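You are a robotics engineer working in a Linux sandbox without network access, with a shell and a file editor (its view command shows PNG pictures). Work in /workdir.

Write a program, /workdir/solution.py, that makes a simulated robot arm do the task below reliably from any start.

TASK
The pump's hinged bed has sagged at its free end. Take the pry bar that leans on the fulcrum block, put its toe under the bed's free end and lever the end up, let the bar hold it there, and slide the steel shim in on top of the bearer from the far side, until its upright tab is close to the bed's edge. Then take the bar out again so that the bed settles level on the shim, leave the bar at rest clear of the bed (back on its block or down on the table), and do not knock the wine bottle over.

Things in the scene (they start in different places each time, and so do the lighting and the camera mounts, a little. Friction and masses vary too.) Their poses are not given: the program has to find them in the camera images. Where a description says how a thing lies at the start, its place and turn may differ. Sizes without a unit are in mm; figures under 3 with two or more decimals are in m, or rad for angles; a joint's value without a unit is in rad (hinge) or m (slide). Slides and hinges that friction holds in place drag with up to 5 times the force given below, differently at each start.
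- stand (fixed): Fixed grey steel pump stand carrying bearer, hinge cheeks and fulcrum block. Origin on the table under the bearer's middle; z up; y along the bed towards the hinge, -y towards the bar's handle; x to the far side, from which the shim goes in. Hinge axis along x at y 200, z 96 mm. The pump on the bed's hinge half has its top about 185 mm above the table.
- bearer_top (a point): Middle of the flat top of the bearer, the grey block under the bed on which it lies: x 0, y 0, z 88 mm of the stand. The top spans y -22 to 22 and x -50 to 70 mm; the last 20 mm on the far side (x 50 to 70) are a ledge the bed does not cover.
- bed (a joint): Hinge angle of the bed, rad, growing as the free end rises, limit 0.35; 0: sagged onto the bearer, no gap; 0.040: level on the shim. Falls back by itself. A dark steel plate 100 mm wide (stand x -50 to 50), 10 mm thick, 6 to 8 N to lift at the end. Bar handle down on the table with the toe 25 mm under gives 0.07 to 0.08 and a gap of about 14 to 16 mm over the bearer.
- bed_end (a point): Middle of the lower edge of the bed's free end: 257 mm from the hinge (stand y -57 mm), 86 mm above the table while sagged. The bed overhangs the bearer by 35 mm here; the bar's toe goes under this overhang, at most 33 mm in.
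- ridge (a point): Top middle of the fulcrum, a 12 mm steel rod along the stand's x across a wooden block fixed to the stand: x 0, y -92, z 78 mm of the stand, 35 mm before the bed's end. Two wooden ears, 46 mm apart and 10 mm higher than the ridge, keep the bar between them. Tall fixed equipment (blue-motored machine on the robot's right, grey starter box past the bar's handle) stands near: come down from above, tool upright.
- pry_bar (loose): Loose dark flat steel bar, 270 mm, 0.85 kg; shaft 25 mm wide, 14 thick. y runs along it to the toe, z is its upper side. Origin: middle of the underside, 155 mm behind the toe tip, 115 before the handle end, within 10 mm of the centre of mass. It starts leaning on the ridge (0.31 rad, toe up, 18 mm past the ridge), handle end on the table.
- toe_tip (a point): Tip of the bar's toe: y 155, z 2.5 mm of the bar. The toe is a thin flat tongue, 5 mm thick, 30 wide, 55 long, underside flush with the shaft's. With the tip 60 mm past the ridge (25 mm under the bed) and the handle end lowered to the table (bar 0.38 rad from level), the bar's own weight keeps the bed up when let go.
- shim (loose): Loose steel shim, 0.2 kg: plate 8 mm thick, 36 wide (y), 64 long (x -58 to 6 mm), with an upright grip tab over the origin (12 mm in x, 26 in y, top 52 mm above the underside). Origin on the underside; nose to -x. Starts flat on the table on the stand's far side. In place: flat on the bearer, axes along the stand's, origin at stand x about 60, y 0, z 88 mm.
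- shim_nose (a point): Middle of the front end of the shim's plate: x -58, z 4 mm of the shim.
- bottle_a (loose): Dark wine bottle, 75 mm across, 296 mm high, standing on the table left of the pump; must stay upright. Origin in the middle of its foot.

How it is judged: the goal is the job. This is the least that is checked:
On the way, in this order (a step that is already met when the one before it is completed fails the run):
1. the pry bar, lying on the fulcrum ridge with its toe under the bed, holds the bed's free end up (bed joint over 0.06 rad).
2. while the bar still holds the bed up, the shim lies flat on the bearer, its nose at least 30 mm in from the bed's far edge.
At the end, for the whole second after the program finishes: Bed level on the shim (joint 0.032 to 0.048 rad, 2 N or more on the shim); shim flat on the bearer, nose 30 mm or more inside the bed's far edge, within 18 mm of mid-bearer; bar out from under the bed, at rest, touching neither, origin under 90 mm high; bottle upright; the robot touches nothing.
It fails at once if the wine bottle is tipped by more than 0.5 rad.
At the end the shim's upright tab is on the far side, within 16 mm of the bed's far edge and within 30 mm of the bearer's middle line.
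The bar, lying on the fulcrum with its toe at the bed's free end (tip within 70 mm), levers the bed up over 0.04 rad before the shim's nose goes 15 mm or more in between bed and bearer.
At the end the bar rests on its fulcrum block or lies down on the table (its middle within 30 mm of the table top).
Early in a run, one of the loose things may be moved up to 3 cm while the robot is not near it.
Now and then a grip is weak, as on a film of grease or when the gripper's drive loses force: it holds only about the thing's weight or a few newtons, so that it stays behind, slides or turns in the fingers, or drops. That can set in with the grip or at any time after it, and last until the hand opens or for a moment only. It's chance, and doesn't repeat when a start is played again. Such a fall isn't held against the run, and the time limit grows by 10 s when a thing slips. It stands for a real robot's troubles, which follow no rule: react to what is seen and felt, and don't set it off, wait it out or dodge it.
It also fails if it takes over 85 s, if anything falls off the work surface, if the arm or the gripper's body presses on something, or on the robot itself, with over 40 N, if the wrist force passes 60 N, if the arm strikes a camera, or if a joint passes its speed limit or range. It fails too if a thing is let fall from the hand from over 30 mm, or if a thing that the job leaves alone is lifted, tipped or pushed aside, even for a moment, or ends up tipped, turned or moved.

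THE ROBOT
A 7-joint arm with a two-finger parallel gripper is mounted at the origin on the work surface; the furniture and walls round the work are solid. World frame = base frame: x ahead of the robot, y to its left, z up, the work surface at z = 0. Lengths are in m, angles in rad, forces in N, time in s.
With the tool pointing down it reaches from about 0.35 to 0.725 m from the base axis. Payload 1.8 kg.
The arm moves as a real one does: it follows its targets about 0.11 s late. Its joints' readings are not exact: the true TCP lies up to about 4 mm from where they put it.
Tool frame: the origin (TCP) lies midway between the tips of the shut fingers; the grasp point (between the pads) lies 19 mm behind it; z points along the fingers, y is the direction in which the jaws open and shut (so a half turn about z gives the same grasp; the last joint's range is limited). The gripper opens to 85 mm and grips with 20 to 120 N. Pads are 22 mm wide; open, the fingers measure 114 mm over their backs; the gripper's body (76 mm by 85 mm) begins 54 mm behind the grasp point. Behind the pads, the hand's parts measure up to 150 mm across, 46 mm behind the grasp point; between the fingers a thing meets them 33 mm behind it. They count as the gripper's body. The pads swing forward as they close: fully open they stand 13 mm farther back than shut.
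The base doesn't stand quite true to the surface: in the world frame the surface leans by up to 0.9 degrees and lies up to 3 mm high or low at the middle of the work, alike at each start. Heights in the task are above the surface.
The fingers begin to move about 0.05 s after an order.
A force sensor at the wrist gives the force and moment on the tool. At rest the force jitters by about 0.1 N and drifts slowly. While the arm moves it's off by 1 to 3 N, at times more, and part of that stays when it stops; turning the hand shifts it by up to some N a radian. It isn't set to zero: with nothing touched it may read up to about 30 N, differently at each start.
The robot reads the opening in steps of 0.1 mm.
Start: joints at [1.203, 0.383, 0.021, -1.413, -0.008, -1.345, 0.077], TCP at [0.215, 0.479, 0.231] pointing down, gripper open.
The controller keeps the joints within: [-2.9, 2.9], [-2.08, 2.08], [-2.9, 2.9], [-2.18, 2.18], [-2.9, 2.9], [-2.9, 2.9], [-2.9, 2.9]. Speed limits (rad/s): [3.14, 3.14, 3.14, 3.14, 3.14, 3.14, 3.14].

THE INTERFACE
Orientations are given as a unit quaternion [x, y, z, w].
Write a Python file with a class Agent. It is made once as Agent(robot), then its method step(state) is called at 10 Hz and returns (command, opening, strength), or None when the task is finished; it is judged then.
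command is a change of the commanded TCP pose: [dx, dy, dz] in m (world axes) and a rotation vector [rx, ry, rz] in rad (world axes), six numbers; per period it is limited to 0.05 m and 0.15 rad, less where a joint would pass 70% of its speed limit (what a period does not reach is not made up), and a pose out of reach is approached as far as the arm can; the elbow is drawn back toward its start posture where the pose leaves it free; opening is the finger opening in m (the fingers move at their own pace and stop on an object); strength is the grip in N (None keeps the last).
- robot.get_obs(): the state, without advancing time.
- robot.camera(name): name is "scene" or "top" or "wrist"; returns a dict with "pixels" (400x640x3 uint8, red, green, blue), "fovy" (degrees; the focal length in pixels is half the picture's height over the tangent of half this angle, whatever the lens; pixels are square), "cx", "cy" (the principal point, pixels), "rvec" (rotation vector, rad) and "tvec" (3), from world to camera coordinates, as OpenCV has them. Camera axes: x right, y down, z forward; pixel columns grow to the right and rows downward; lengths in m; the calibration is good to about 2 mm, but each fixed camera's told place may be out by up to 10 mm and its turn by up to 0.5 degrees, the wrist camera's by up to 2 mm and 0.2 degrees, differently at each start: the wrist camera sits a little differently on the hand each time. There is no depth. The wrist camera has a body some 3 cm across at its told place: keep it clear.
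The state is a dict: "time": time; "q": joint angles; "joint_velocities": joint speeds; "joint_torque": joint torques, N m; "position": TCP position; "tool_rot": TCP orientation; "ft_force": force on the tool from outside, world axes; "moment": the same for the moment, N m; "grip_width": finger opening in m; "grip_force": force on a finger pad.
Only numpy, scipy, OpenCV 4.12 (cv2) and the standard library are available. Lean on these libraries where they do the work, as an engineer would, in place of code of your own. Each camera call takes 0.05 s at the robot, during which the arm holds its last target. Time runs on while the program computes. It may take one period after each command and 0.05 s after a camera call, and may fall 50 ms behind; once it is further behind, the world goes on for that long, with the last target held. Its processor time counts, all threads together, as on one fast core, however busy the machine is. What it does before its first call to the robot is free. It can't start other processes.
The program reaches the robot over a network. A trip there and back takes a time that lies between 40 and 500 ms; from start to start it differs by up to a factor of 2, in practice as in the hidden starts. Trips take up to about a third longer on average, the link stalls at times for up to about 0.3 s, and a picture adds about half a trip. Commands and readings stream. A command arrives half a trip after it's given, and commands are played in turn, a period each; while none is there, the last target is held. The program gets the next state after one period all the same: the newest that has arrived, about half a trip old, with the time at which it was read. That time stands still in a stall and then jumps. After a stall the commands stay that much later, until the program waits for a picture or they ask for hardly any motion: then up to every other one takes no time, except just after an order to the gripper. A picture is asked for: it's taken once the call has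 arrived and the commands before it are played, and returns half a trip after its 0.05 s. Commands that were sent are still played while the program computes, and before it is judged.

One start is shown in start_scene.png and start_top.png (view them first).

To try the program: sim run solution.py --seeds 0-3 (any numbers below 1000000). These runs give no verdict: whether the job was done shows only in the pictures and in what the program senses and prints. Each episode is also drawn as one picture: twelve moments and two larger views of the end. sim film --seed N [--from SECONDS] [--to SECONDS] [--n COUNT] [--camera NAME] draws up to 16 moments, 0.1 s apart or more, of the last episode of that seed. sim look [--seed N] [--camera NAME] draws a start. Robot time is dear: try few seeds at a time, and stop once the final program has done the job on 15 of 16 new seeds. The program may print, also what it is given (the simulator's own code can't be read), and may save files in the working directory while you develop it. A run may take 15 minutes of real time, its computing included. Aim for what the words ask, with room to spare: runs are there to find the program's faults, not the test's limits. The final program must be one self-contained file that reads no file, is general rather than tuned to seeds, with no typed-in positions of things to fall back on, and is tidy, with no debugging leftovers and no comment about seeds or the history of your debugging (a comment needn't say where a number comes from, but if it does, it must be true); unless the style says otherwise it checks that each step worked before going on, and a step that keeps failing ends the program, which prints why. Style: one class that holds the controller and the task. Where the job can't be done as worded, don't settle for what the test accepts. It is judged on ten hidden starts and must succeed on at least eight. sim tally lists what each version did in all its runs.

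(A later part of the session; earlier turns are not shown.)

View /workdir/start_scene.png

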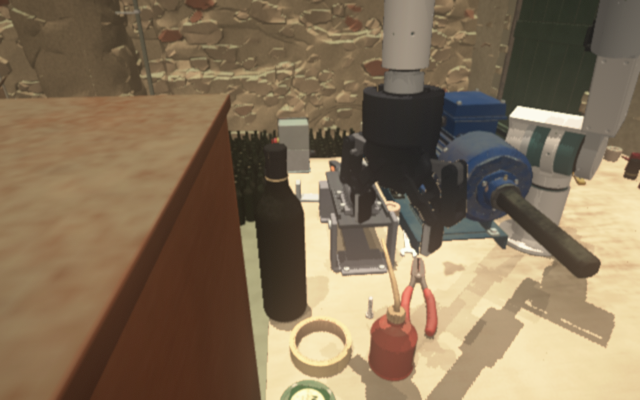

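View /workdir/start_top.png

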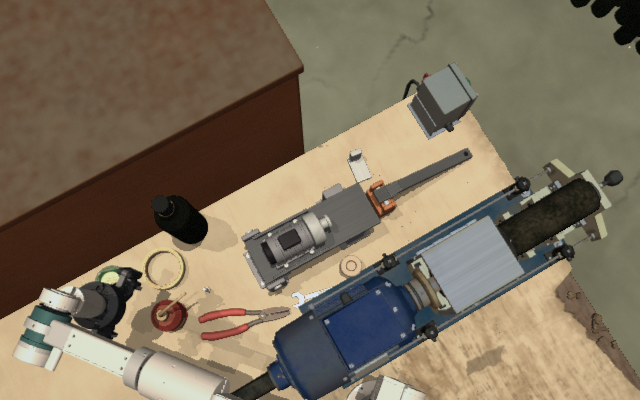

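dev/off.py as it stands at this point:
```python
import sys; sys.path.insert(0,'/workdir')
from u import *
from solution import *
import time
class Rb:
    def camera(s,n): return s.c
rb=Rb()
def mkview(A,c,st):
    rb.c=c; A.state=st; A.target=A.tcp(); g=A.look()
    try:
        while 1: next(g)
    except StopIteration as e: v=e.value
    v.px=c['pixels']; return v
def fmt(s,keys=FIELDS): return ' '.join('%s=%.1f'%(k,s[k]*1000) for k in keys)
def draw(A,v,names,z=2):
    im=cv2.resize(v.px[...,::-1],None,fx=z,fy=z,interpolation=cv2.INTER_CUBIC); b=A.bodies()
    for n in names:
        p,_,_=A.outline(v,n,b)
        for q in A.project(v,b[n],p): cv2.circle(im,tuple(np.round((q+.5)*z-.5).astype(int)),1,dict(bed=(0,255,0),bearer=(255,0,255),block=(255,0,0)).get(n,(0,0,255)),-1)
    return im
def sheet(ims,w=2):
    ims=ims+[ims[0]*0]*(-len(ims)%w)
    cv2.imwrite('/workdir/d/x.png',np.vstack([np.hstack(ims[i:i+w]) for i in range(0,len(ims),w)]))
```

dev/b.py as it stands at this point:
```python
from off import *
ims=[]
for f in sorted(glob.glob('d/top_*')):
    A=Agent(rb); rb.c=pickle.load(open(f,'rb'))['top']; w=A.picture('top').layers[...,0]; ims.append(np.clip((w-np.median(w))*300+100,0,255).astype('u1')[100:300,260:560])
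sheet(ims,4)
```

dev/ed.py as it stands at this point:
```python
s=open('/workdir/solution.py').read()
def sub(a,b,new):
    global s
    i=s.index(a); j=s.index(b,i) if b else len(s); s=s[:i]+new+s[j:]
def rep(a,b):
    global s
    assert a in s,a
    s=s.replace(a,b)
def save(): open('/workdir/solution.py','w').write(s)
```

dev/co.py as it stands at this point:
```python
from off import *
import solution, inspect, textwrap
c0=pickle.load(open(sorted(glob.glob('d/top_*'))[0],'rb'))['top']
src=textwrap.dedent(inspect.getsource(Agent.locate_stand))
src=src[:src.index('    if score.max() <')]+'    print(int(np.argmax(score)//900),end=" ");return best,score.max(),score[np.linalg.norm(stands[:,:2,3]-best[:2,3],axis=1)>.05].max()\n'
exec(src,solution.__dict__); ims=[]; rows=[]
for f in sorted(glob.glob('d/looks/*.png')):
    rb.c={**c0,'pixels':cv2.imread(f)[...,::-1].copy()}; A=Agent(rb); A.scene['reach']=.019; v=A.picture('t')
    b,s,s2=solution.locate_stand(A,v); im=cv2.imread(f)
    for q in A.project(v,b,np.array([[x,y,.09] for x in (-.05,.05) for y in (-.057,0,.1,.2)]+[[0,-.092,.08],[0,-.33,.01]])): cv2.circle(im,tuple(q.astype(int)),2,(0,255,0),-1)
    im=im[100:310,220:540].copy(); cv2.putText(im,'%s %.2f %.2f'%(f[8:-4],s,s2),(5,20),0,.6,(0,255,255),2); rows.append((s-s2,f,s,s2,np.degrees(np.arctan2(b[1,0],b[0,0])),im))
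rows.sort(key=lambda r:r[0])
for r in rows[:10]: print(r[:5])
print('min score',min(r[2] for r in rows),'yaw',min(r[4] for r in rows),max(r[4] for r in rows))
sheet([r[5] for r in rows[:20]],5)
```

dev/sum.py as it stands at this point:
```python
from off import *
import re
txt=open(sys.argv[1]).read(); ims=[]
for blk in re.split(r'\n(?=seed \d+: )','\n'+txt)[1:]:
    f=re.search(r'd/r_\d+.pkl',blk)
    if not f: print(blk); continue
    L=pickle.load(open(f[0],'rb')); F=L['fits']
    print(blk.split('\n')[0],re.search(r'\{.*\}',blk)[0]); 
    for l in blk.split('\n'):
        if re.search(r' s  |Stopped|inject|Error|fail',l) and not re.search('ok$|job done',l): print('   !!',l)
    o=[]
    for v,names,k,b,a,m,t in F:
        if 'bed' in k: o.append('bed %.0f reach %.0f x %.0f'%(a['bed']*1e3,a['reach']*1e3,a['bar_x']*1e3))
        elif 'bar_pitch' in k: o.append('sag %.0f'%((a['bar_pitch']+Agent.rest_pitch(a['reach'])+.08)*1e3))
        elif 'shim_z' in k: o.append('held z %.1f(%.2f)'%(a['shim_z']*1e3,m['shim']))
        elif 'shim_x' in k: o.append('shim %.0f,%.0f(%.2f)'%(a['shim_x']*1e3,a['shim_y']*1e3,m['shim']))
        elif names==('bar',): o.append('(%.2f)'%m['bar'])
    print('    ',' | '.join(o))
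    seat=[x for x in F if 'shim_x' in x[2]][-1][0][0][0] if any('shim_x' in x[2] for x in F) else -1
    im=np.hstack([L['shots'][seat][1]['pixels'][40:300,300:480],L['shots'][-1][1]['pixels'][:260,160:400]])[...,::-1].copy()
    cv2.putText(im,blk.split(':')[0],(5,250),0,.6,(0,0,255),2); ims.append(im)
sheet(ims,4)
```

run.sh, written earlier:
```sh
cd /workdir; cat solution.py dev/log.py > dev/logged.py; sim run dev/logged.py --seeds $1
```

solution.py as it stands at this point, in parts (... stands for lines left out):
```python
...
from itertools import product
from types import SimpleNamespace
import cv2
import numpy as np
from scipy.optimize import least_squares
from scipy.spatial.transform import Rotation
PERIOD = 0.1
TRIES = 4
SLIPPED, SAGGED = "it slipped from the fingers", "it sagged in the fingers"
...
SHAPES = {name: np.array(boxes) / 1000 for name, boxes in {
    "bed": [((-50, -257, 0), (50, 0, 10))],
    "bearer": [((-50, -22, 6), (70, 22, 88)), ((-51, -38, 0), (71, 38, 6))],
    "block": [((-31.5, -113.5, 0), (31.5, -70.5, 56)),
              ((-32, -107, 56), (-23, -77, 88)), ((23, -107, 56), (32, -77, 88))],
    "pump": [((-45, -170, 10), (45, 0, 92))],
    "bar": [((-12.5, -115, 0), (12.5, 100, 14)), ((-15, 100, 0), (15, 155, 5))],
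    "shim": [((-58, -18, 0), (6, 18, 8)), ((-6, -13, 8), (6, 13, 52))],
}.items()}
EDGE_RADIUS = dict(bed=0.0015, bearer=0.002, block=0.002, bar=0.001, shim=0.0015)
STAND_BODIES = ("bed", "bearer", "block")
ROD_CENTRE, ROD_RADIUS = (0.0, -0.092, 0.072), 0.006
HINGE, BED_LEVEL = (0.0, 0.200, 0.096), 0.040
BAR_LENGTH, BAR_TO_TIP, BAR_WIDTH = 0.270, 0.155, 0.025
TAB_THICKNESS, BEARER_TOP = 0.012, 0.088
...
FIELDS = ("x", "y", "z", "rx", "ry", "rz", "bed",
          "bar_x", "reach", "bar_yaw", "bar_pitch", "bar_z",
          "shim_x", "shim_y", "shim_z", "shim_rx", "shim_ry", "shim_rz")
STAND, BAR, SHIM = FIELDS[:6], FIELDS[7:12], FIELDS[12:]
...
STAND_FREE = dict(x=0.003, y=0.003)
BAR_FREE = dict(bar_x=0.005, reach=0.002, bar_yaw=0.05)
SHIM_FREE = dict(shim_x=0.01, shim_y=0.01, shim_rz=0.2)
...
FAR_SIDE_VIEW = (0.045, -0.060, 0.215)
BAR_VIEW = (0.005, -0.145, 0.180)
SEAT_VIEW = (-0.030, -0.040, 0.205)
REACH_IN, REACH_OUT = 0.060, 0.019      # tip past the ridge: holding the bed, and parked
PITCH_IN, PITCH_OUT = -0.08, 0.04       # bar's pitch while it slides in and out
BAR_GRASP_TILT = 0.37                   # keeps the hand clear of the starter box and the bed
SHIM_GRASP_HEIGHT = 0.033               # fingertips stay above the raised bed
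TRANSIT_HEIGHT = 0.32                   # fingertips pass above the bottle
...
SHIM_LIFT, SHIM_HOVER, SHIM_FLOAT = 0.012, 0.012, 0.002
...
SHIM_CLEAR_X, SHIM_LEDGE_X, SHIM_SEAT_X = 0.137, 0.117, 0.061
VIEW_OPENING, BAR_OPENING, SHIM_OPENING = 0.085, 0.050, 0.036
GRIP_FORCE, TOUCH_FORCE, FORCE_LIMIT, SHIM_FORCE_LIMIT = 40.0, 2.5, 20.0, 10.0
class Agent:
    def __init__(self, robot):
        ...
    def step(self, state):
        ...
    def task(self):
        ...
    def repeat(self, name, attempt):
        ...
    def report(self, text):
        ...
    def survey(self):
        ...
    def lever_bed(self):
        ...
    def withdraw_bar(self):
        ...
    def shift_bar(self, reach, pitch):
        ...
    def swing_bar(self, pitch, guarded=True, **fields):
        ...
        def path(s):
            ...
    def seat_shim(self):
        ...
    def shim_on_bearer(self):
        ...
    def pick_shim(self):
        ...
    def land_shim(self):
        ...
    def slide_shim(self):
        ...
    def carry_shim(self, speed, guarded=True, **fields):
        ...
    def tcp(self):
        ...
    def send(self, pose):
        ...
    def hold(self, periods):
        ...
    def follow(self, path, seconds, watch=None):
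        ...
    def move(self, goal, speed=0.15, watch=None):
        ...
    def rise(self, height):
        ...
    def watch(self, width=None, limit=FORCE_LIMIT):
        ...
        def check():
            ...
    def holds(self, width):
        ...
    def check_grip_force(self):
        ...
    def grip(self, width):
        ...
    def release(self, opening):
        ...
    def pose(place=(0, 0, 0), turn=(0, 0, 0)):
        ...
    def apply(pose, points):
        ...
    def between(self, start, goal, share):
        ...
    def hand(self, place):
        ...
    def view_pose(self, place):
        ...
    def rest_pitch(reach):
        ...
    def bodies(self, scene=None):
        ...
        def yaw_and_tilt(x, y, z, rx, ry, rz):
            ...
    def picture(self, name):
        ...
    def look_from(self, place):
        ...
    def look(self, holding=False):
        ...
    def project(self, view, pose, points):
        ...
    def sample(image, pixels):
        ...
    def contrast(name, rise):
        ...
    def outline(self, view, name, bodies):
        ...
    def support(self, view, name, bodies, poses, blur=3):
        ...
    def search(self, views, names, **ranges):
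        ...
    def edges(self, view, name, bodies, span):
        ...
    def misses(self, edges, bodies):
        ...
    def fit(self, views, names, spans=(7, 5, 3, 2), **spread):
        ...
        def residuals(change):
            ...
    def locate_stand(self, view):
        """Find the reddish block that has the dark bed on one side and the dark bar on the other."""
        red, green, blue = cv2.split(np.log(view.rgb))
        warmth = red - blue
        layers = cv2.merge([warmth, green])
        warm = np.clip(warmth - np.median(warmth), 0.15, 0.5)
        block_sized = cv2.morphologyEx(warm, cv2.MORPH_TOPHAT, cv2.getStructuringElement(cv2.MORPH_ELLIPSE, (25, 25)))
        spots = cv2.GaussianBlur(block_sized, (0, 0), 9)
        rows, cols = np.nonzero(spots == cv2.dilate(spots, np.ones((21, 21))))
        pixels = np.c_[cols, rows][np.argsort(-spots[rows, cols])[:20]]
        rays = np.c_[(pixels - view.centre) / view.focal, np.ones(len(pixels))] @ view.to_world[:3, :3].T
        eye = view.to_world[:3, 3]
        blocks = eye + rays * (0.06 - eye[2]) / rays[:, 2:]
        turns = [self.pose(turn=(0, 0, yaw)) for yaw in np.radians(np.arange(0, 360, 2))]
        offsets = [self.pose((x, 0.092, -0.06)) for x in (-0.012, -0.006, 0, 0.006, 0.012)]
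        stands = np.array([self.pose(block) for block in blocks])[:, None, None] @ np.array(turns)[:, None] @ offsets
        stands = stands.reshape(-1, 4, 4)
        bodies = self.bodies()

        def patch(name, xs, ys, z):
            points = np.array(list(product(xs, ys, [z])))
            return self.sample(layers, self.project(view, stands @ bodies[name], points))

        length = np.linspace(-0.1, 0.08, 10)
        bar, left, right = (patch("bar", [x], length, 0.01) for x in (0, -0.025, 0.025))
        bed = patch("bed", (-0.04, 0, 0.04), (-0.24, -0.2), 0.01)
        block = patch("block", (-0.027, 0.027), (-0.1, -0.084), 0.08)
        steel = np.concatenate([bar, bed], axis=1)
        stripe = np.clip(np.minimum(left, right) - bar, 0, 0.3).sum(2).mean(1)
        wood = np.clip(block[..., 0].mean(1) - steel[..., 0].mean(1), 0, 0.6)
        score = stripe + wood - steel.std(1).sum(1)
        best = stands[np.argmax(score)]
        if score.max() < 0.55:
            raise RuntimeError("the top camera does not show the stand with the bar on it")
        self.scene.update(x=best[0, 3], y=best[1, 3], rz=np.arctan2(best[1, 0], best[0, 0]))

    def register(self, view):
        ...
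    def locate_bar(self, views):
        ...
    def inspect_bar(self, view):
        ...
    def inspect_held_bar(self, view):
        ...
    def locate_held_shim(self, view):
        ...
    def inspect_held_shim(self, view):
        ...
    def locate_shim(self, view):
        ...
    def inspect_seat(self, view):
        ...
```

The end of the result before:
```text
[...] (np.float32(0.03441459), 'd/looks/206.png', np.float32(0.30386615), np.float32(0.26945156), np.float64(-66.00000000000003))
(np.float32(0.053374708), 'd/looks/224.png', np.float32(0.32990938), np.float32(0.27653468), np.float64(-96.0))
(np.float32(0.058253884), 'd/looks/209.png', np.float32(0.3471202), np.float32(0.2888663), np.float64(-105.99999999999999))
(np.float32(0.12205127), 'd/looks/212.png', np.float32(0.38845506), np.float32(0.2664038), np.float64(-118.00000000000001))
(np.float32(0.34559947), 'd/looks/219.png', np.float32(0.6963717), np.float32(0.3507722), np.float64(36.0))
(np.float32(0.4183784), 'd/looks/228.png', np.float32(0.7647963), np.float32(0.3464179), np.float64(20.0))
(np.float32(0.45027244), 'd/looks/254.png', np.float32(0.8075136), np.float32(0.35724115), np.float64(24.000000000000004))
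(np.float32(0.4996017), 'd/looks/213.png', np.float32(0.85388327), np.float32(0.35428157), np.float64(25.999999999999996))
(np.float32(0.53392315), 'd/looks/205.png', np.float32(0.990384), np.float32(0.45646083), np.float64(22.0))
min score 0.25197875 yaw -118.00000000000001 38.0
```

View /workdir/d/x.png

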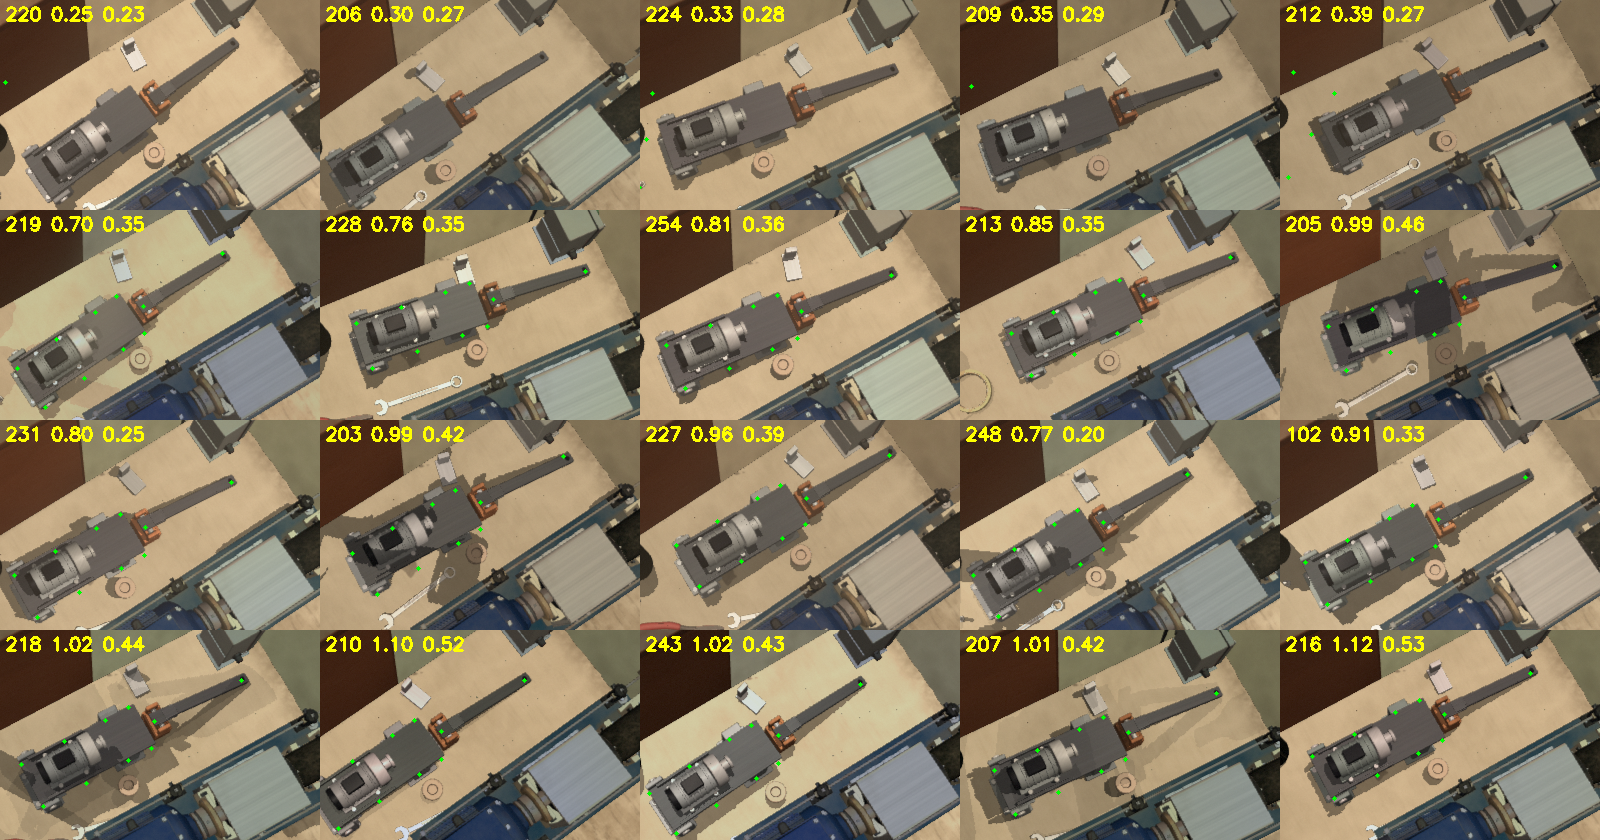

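```bash
cd /workdir; cat > dev/b.py <<'E'
from off import *
ims=[]
for s in (220,206,224,209,212,219):
    p=np.log(cv2.GaussianBlur(cv2.imread('d/looks/%d.png'%s).astype('f4'),(0,0),.6)+8); b,g,r=cv2.split(p)
    ims.append(np.hstack([np.clip((w-np.median(w))*k+100,0,255).astype('u1')[100:310,220:540] for w,k in ((r-b,300),(r-g,450))])); print(np.median(r-b),np.median(r-g))
sheet(ims,2)
E
python3 dev/b.py
```

View /workdir/d/x.png

```text
0.40579486 0.14999151
0.3871057 0.13466907
0.39933777 0.1362803
0.37588477 0.13032293
0.39104223 0.13737845
0.30603886 0.0721426
```

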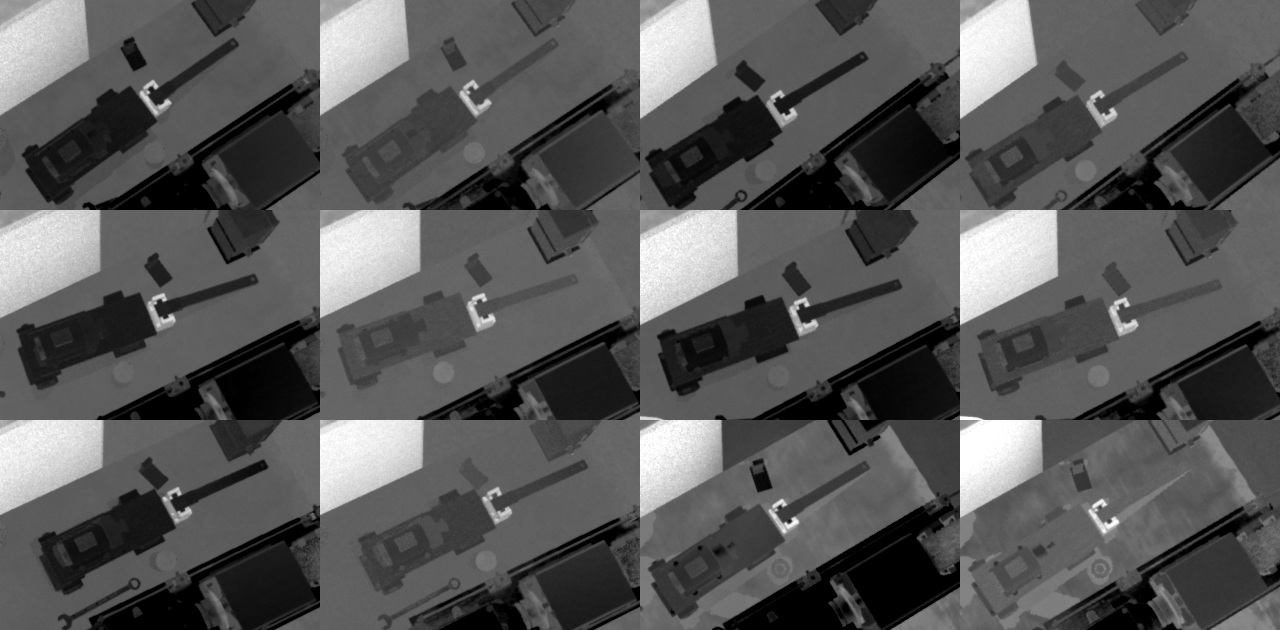

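```bash
cd /workdir; python3 - <<'E'
import sys; sys.path.insert(0,'dev')
from ed import *
rep("warm = np.clip(warmth - np.median(warmth), 0.15, 0.5)","warm = np.clip(cv2.medianBlur(warmth, 5) - np.median(warmth), 0.0, 0.5)")
rep("spots = cv2.GaussianBlur(block_sized, (0, 0), 9)","spots = cv2.GaussianBlur(np.maximum(block_sized - 0.15, 0), (0, 0), 9)")
rep("np.nonzero(spots == cv2.dilate(spots, np.ones((21, 21))))","np.nonzero((spots > 0) & (spots == cv2.dilate(spots, np.ones((21, 21)))))")
save()
E
for s in $(seq 260 299); do p=$(sim look --seed $s --camera top | awk '{print $2}'); cp $p d/looks/$s.png; done; python3 dev/co.py
```

View /workdir/d/x.png

```text
2 0 0 1 1 0 1 1 1 1 3 2 1 2 3 2 2 0 2 0 3 2 1 0 1 2 1 0 2 3 1 0 2 1 1 0 3 0 1 1 0 3 3 0 2 1 0 2 1 1 1 2 0 1 1 3 0 1 2 1 1 0 1 3 2 0 1 1 2 0 3 0 2 3 3 1 1 1 0 2 1 1 2 3 0 1 0 1 1 1 0 1 1 1 0 2 1 1 3 1 0 (np.float32(0.23288041), 'd/looks/219.png', np.float32(0.6016168), np.float32(0.3687364), np.float64(34.00000000000001))
(np.float32(0.24868405), 'd/looks/212.png', np.float32(0.6591988), np.float32(0.41051477), np.float64(28.0))
(np.float32(0.30701435), 'd/looks/274.png', np.float32(0.52256346), np.float32(0.21554911), np.float64(36.0))
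(np.float32(0.32671627), 'd/looks/287.png', np.float32(0.75864583), np.float32(0.43192956), np.float64(38.0))
(np.float32(0.41945183), 'd/looks/228.png', np.float32(0.7647963), np.float32(0.34534448), np.float64(20.0))
(np.float32(0.43469173), 'd/looks/254.png', np.float32(0.8075136), np.float32(0.37282187), np.float64(24.000000000000004))
(np.float32(0.47619736), 'd/looks/265.png', np.float32(1.0230556), np.float32(0.5468582), np.float64(34.00000000000001))
(np.float32(0.47994274), 'd/looks/209.png', np.float32(0.82610655), np.float32(0.3461638), np.float64(20.0))
(np.float32(0.4922211), 'd/looks/293.png', np.float32(0.95947385), np.float32(0.46725276), np.float64(25.999999999999996))
(np.float32(0.49416655), 'd/looks/213.png', np.float32(0.85388327), np.float32(0.3597167), np.float64(25.999999999999996))
min score 0.52256346 yaw 18.0 38.0
```

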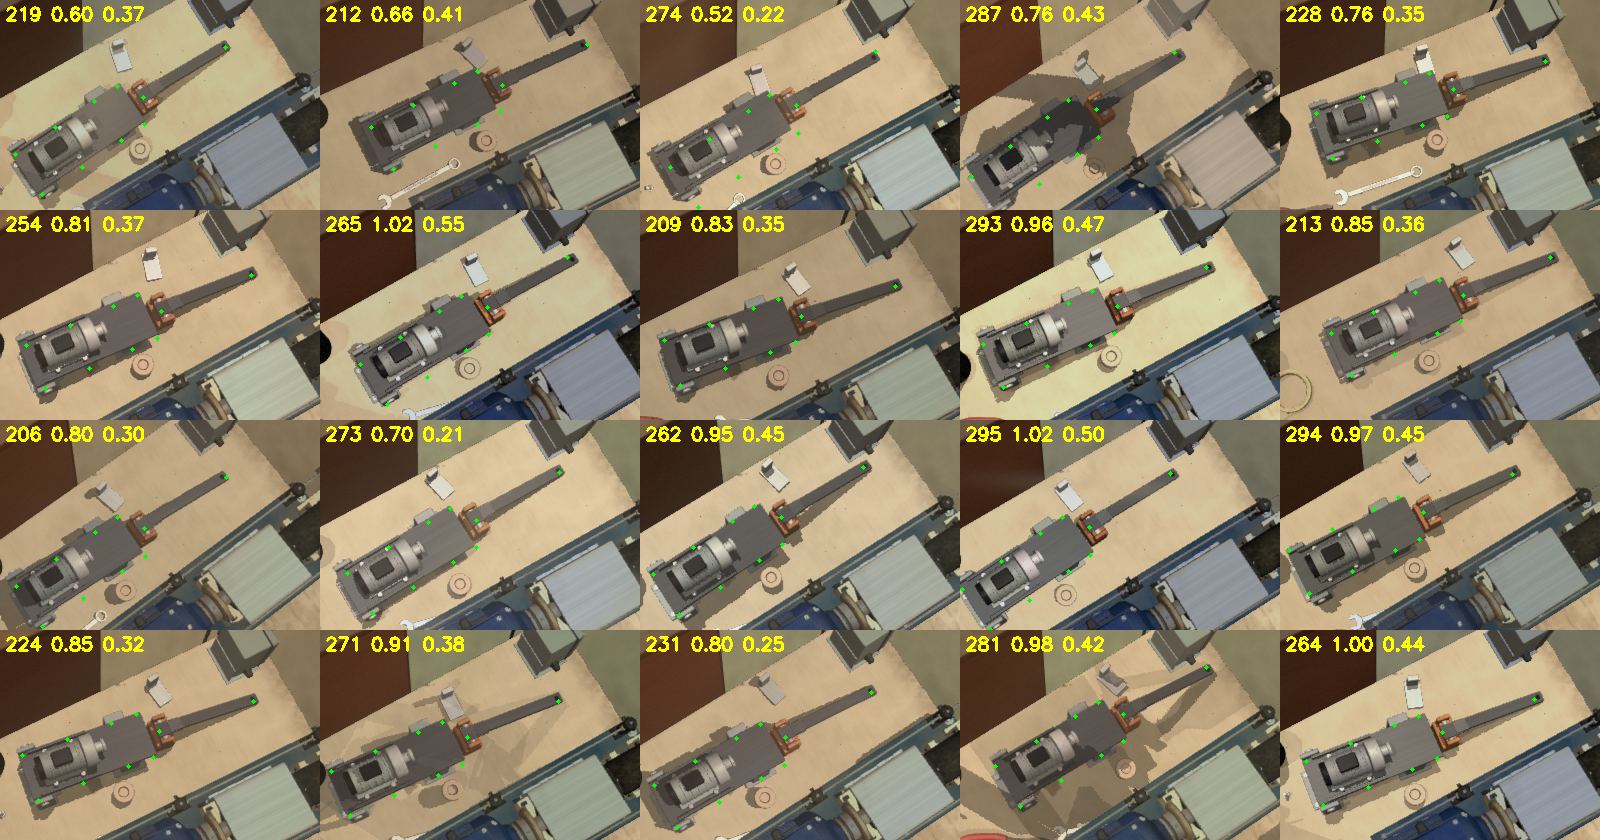

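```bash
cd /workdir; python3 - <<'E'
import sys; sys.path.insert(0,'dev')
from ed import *
rep("[:20]]","[:8]]")
rep("[self.pose((x, 0.092, -0.06)) for x in (-0.012, -0.006, 0, 0.006, 0.012)]","[self.pose((x, y, -0.06)) for x, y in product(np.linspace(-0.024, 0.024, 9), (0.084, 0.094))]")
rep("score.max() < 0.55","score.max() < 0.5")
save()
E
python3 dev/co.py | tail -10; awk 'length>120' solution.py
```

View /workdir/d/x.png

```text
(np.float32(0.46749163), 'd/looks/265.png', np.float32(1.0256803), np.float32(0.5581887), np.float64(34.00000000000001))
(np.float32(0.49798524), 'd/looks/200.png', np.float32(1.0580431), np.float32(0.5600579), np.float64(24.000000000000004))
(np.float32(0.49895844), 'd/looks/293.png', np.float32(0.9558187), np.float32(0.45686027), np.float64(24.000000000000004))
(np.float32(0.512453), 'd/looks/219.png', np.float32(0.91049707), np.float32(0.39804405), np.float64(32.0))
(np.float32(0.5367705), 'd/looks/294.png', np.float32(1.0131998), np.float32(0.47642928), np.float64(25.999999999999996))
(np.float32(0.5400477), 'd/looks/218.png', np.float32(1.0185221), np.float32(0.47847444), np.float64(25.999999999999996))
(np.float32(0.5406897), 'd/looks/295.png', np.float32(1.0256413), np.float32(0.48495165), np.float64(36.0))
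(np.float32(0.5561713), 'd/looks/210.png', np.float32(1.0972339), np.float32(0.5410626), np.float64(34.00000000000001))
(np.float32(0.56728375), 'd/looks/281.png', np.float32(1.0084466), np.float32(0.44116282), np.float64(32.0))
min score 0.7697252 yaw 16.0 38.0
```

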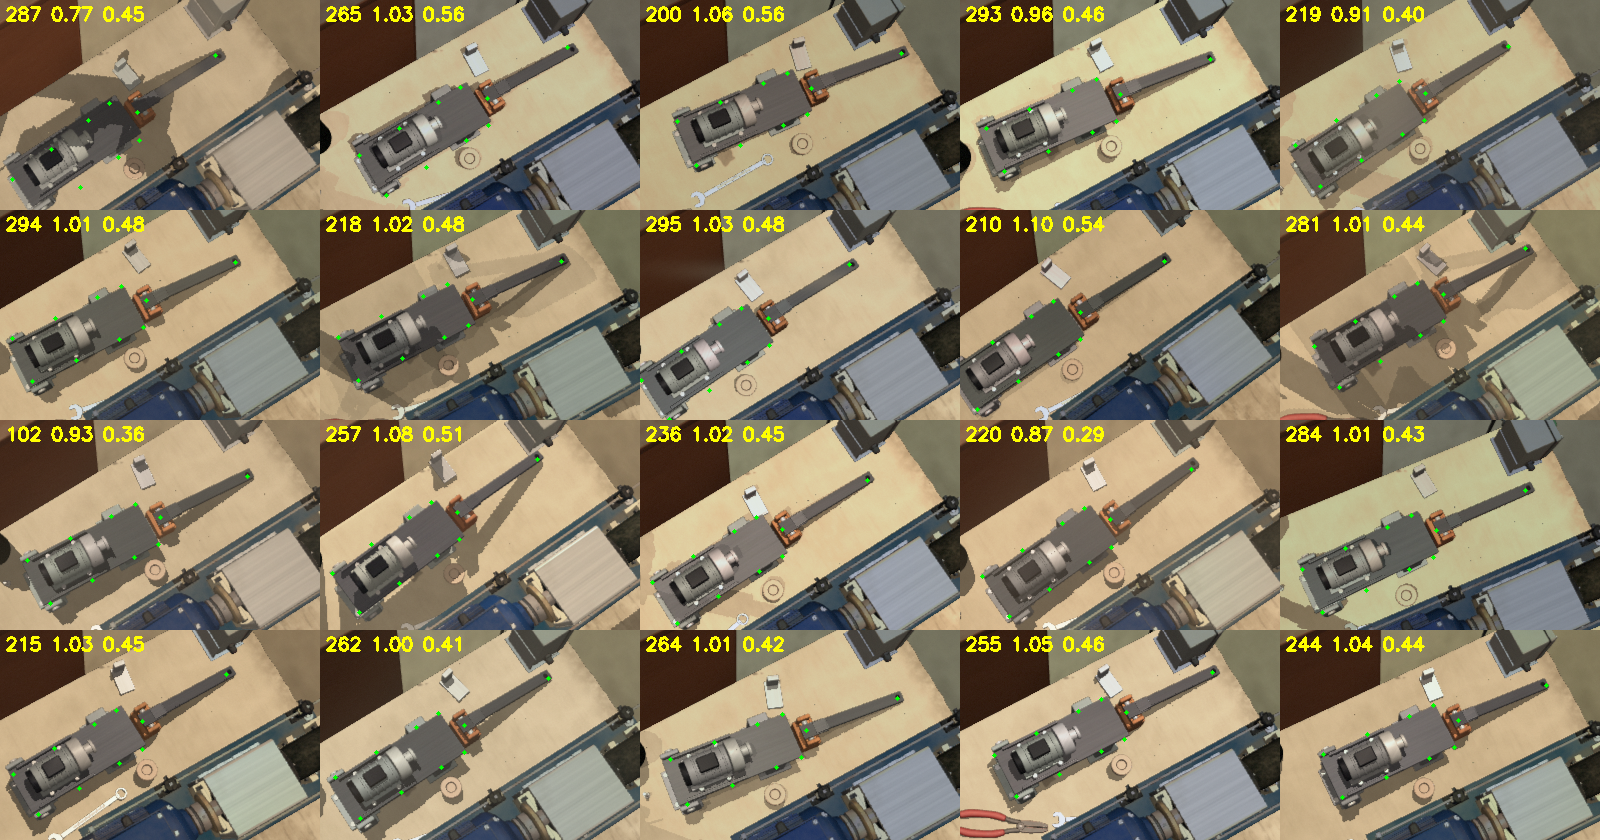

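```bash
cd /workdir; sh dev/run.sh 287,212,200,228 > d/out.txt; python3 dev/sum.py d/out.txt
```

View /workdir/d/x.png

```text
seed 287: ran (51.23 s, 0.83 s of it while the program computed) {'wrist_N': 8.56, 'joint_speed': 0.52}
   !!      39.4 s  the bar holds the bed at 0.080 rad
     (0.67) | (0.93) | bed -1 reach 20 x 1 | sag 41 | (0.98) | bed 80 reach 63 x -3 | shim 112,-119(0.96) | shim 112,-118(1.00) | held z 14.0(1.00) | shim 59,1(1.00) | (0.99) | bed 80 reach 63 x -3 | (0.93) | bed 39 reach 19 x -1
seed 212: ran (50.94 s, 0.8 s of it while the program computed) {'wrist_N': 8.52, 'joint_speed': 0.47}
   !!      39.2 s  the bar holds the bed at 0.077 rad
     (0.65) | (0.92) | bed -2 reach 20 x -3 | sag 46 | (0.93) | bed 76 reach 62 x -2 | shim 120,-80(0.96) | shim 121,-80(1.00) | held z 14.6(1.00) | shim 59,0(0.84) | (0.93) | bed 77 reach 62 x -2 | (0.96) | bed 38 reach 18 x -1
seed 200: ran (52.33 s, 1.03 s of it while the program computed) {'wrist_N': 8.67, 'joint_speed': 0.47}
   !!      40.5 s  the bar holds the bed at 0.078 rad
     (0.59) | (0.89) | bed -2 reach 19 x 1 | sag 38 | (0.93) | bed 78 reach 62 x -2 | shim 114,-110(0.97) | shim 114,-108(1.00) | held z 14.5(1.00) | shim 60,-0(0.89) | (0.93) | bed 78 reach 62 x -2 | (0.93) | bed 38 reach 19 x -1
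seed 228: ran (50.97 s, 1.15 s of it while the program computed) {'wrist_N': 8.76, 'joint_speed': 0.46}
   !!      39.2 s  the bar holds the bed at 0.075 rad
     (0.69) | (0.93) | bed 1 reach 19 x -1 | sag 44 | (0.93) | bed 76 reach 61 x -3 | shim 116,-63(0.99) | shim 116,-62(1.00) | held z 14.2(1.00) | shim 59,0(1.00) | (0.93) | bed 75 reach 61 x -3 | (0.89) | bed 38 reach 19 x -2
```

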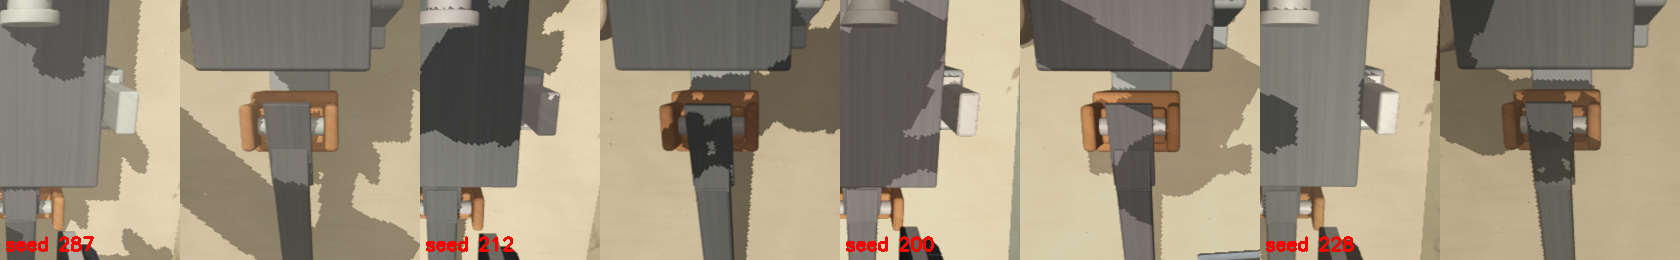

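```bash
cd /workdir; md5sum solution.py; sim run solution.py --seeds 1000-1007 > d/f2.txt; sim run solution.py --seeds 1008-1015 >> d/f2.txt; grep -vE 'printed:|: ok$|drawn' d/f2.txt | sed 's/peaks (.*): //'; python3 - <<'E'
import cv2,re,numpy as np
ims=[]
for s,p in re.findall(r'seed (\d+) drawn, picture: (\S+)',open('d/f2.txt').read()):
    im=cv2.imread(p)[675:,600:][120:380,130:560].copy(); cv2.putText(im,s,(5,22),0,.7,(0,255,255),2); ims.append(im)
print(len(ims)); ims+=[ims[0]*0]*(-len(ims)%4)
cv2.imwrite('d/x.png',np.vstack([np.hstack(ims[i:i+4]) for i in range(0,len(ims),4)]))
E
```

View /workdir/d/x.png

```text
5a3402d514cbb7cf8b45476baf8c19c5  solution.py
seed 1000: ran (50.55 s, 0.69 s of it while the program computed)
  {'wrist_N': 8.51, 'joint_speed': 0.5}
     38.8 s  the bar holds the bed at 0.072 rad
     49.1 s  job done: bed at 0.039 rad, bar's tip 0.019 m past the ridge, shim at x 0.061, y 0.000 m
seed 1001: ran (52.68 s, 1.08 s of it while the program computed)
  {'wrist_N': 25.87, 'joint_speed': 0.51}
     40.8 s  the bar holds the bed at 0.089 rad
     51.3 s  job done: bed at 0.040 rad, bar's tip 0.022 m past the ridge, shim at x 0.062, y 0.002 m
seed 1002: ran (51.22 s, 0.87 s of it while the program computed)
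  {'wrist_N': 8.63, 'joint_speed': 0.48}
     39.6 s  the bar holds the bed at 0.070 rad
     49.8 s  job done: bed at 0.035 rad, bar's tip 0.019 m past the ridge, shim at x 0.060, y 0.001 m
seed 1003: ran (51.23 s, 1.02 s of it while the program computed)
  {'wrist_N': 8.46, 'joint_speed': 0.49}
     39.6 s  the bar holds the bed at 0.071 rad
     49.8 s  job done: bed at 0.038 rad, bar's tip 0.020 m past the ridge, shim at x 0.060, y 0.001 m
seed 1004: ran (51.28 s, 1.33 s of it while the program computed)
  {'wrist_N': 12.68, 'joint_speed': 0.5}
     39.7 s  the bar holds the bed at 0.073 rad
     49.9 s  job done: bed at 0.039 rad, bar's tip 0.021 m past the ridge, shim at x 0.061, y 0.001 m
seed 1005: ran (52.27 s, 1.42 s of it while the program computed)
  {'wrist_N': 8.93, 'joint_speed': 0.58}
     40.2 s  the bar holds the bed at 0.069 rad
     50.9 s  job done: bed at 0.037 rad, bar's tip 0.018 m past the ridge, shim at x 0.061, y 0.001 m
seed 1006: ran (51.56 s, 1.04 s of it while the program computed)
  {'wrist_N': 8.66, 'joint_speed': 0.49}
     40.0 s  the bar holds the bed at 0.072 rad
     50.2 s  job done: bed at 0.039 rad, bar's tip 0.019 m past the ridge, shim at x 0.060, y -0.000 m
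seed 1007: ran (51.18 s, 1.01 s of it while the program computed)
  {'wrist_N': 8.59, 'joint_speed': 0.47}
     39.6 s  the bar holds the bed at 0.079 rad
     49.8 s  job done: bed at 0.038 rad, bar's tip 0.019 m past the ridge, shim at x 0.060, y 0.001 m
8 run
seed 1008: ran (68.78 s, 1.09 s of it while the program computed)
  {'wrist_N': 8.52, 'joint_speed': 0.55}
     13.6 s  lever the bed up: it slipped from the fingers
     23.6 s  lever the bed up: it sagged in the fingers
     57.1 s  the bar holds the bed at 0.069 rad
     67.4 s  job done: bed at 0.037 rad, bar's tip 0.019 m past the ridge, shim at x 0.059, y 0.001 m
seed 1009: ran (51.78 s, 1.19 s of it while the program computed)
  {'wrist_N': 11.8, 'joint_speed': 0.53}
     39.8 s  the bar holds the bed at 0.075 rad
     50.4 s  job done: bed at 0.039 rad, bar's tip 0.017 m past the ridge, shim at x 0.060, y 0.000 m
seed 1010: ran (51.44 s, 0.98 s of it while the program computed)
  {'wrist_N': 8.68, 'joint_speed': 0.5}
     39.8 s  the bar holds the bed at 0.071 rad
     50.1 s  job done: bed at 0.038 rad, bar's tip 0.019 m past the ridge, shim at x 0.061, y -0.000 m
seed 1011: ran (52.12 s, 1.04 s of it while the program computed)
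  {'wrist_N': 8.54, 'joint_speed': 0.48}
     40.4 s  the bar holds the bed at 0.074 rad
     50.7 s  job done: bed at 0.039 rad, bar's tip 0.019 m past the ridge, shim at x 0.060, y 0.000 m
seed 1012: ran (50.92 s, 1.02 s of it while the program computed)
  {'wrist_N': 8.68, 'joint_speed': 0.52}
     39.2 s  the bar holds the bed at 0.074 rad
     49.5 s  job done: bed at 0.038 rad, bar's tip 0.019 m past the ridge, shim at x 0.059, y 0.001 m
seed 1013: ran (50.95 s, 1.01 s of it while the program computed)
  {'wrist_N': 19.03, 'joint_speed': 0.47}
     39.2 s  the bar holds the bed at 0.078 rad
     49.6 s  job done: bed at 0.037 rad, bar's tip 0.018 m past the ridge, shim at x 0.059, y 0.000 m
seed 1014: ran (51.18 s, 1.23 s of it while the program computed)
  {'wrist_N': 8.46, 'joint_speed': 0.51}
     39.1 s  the bar holds the bed at 0.070 rad
     49.8 s  job done: bed at 0.037 rad, bar's tip 0.019 m past the ridge, shim at x 0.061, y 0.001 m
seed 1015: ran (58.45 s, 0.96 s of it while the program computed)
  {'wrist_N': 8.49, 'joint_speed': 0.54}
     39.8 s  the bar holds the bed at 0.077 rad
     46.7 s  take the bar out: it slipped from the fingers
     57.1 s  job done: bed at 0.036 rad, bar's tip 0.019 m past the ridge, shim at x 0.062, y 0.001 m
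8 run
16
```

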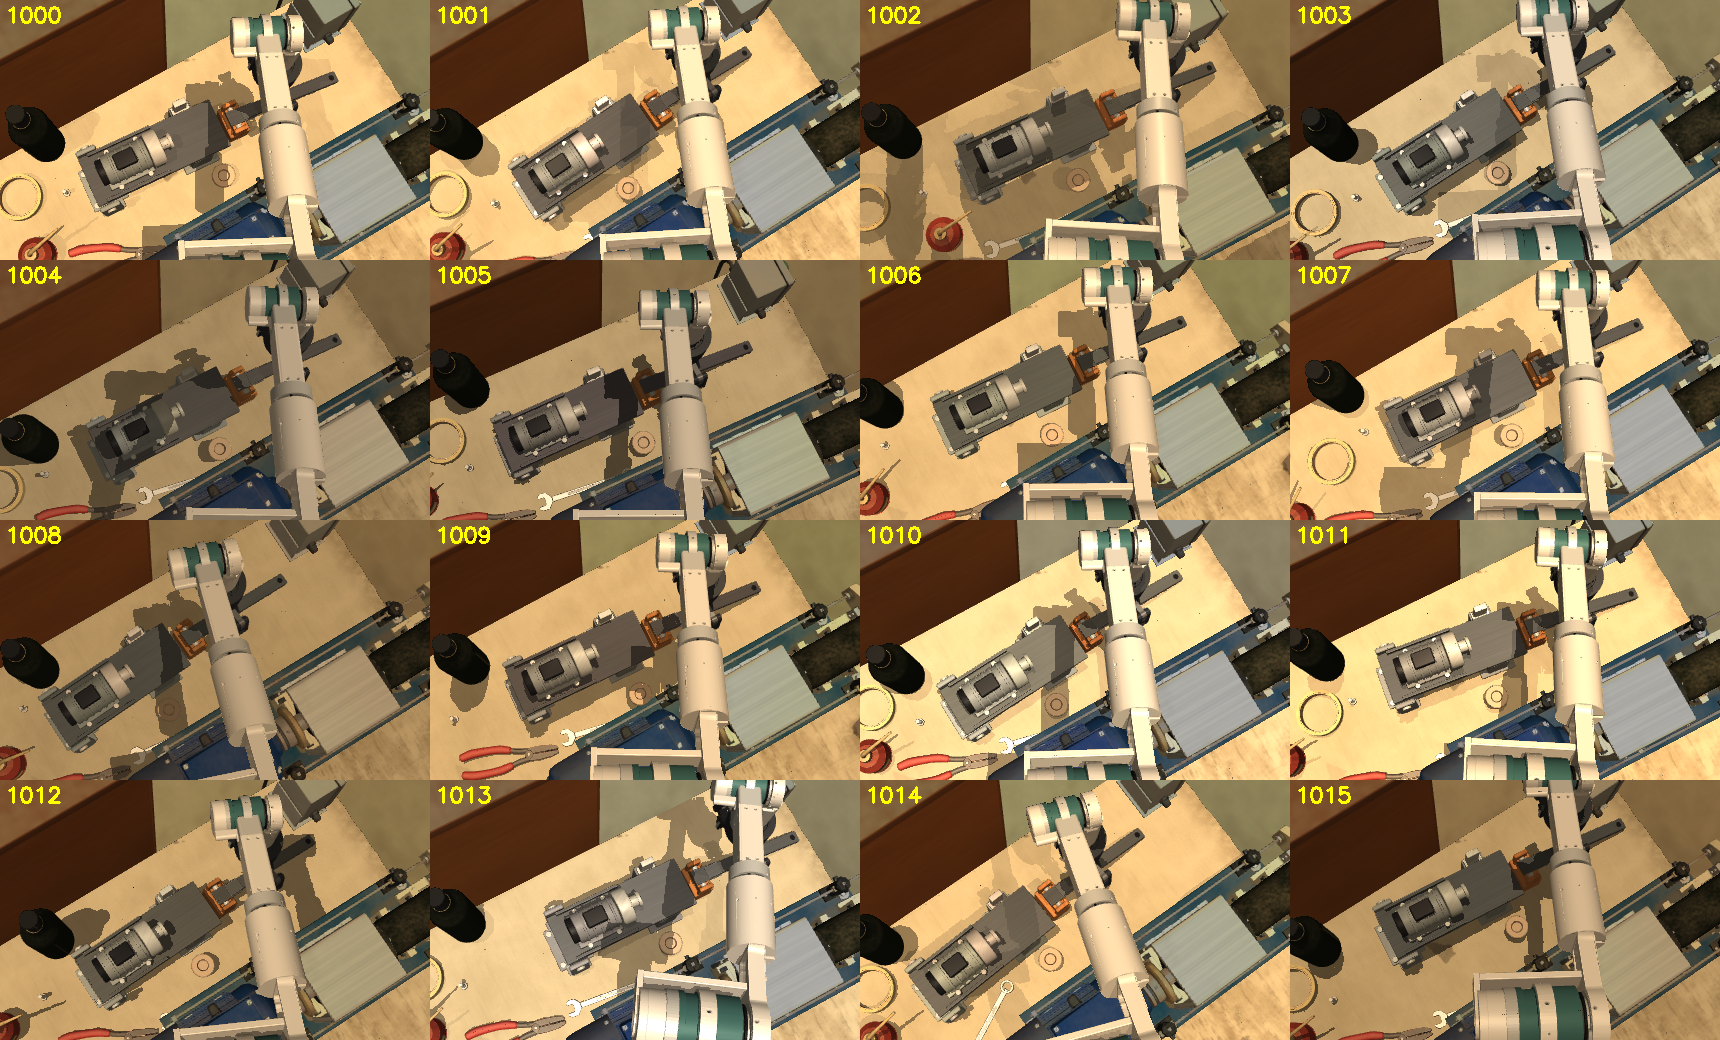

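```bash
cd /workdir; sim film --seed 1001 --from 8.5 --to 19 --n 16 --camera wrist | awk '{print $2}' | xargs -I{} cp {} d/y.png; sim tally | tail -12; md5sum solution.py; grep -nE "open\(|pickle|seed" solution.py; wc -l solution.py
```

View /workdir/d/y.png

```text
version 7, dev/inj_8.py: 1 runs, on seeds 8; peak wrist force 10 N, highest fall 1 mm, largest shift of a thing to be left alone 0 mm
version 8, dev/inj_7.py: 1 runs, on seeds 7; peak wrist force 9 N, highest fall 667 mm, largest shift of a thing to be left alone 0 mm
version 9, dev/inj_6.py: 1 runs, on seeds 6; peak wrist force 10 N, highest fall 16 mm, largest shift of a thing to be left alone 0 mm
version 10, dev/inj_10.py: 1 runs, on seeds 10; peak wrist force 9 N, highest fall 8 mm, largest shift of a thing to be left alone 0 mm
version 11, dev/inj_11.py: 1 runs, on seeds 11; peak wrist force 9 N, highest fall 7 mm, largest shift of a thing to be left alone 0 mm
version 12, dev/inj_9.py: 1 runs, on seeds 9; peak wrist force 9 N, highest fall 5 mm, largest shift of a thing to be left alone 0 mm
version 13, dev/logged.py: 8 runs, on seeds 10,12-18; peak wrist force 9 N, highest fall 0 mm, largest shift of a thing to be left alone 0 mm
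version 14, dev/logged.py: 2 runs, on seeds 15-16; peak wrist force 8 N, highest fall 0 mm, largest shift of a thing to be left alone 0 mm
version 15, dev/sag.py: 1 runs, on seeds 19; peak wrist force 16 N, highest fall 0 mm, largest shift of a thing to be left alone 0 mm
version 16, solution.py: 8 runs, on seeds 100-107; peak wrist force 16 N, highest fall 0 mm, largest shift of a thing to be left alone 0 mm
version 17, dev/logged.py: 4 runs, on seeds 200,212,228,287; peak wrist force 9 N, highest fall 0 mm, largest shift of a thing to be left alone 0 mm
version 18, solution.py as it stands: 16 runs, on seeds 1000-1015; peak wrist force 26 N, highest fall 2 mm, largest shift of a thing to be left alone 0 mm
5a3402d514cbb7cf8b45476baf8c19c5  solution.py
692 solution.py
```

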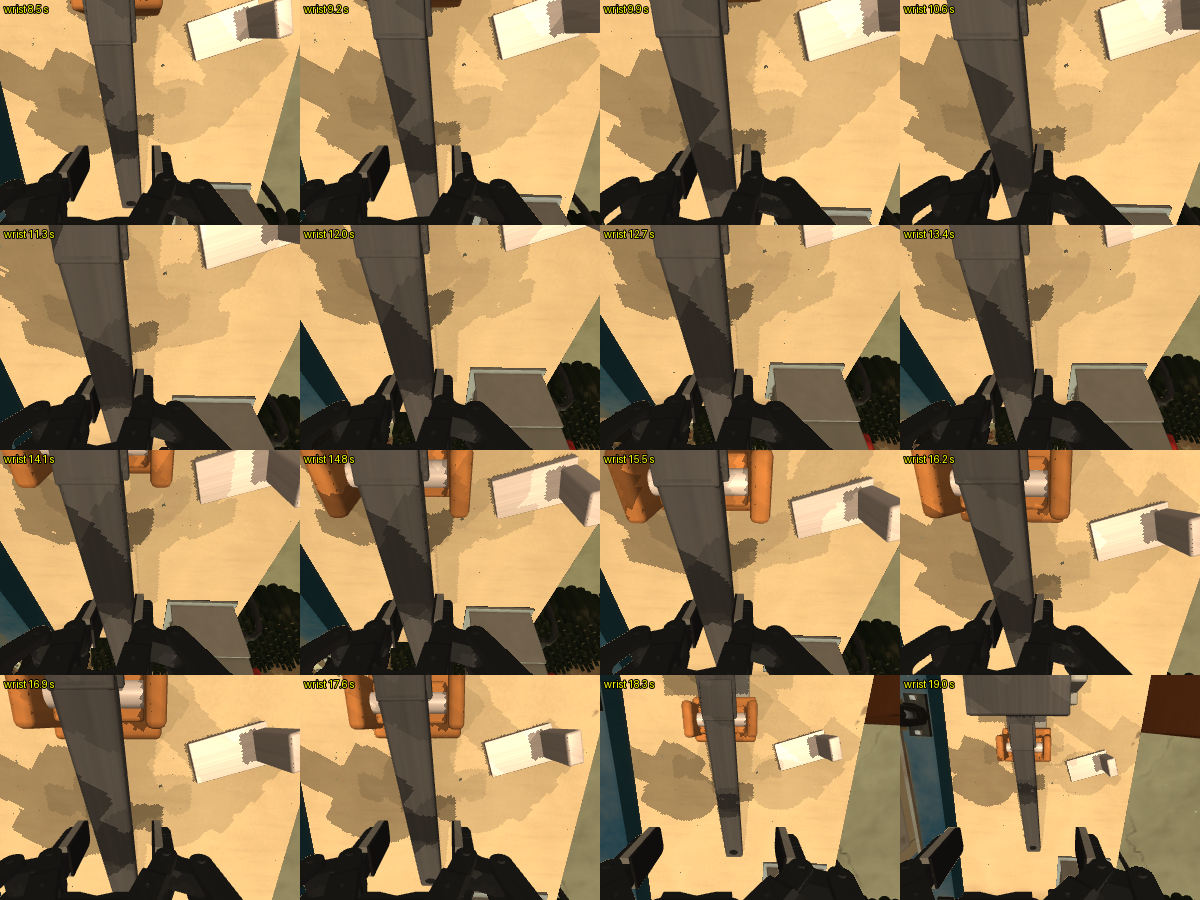

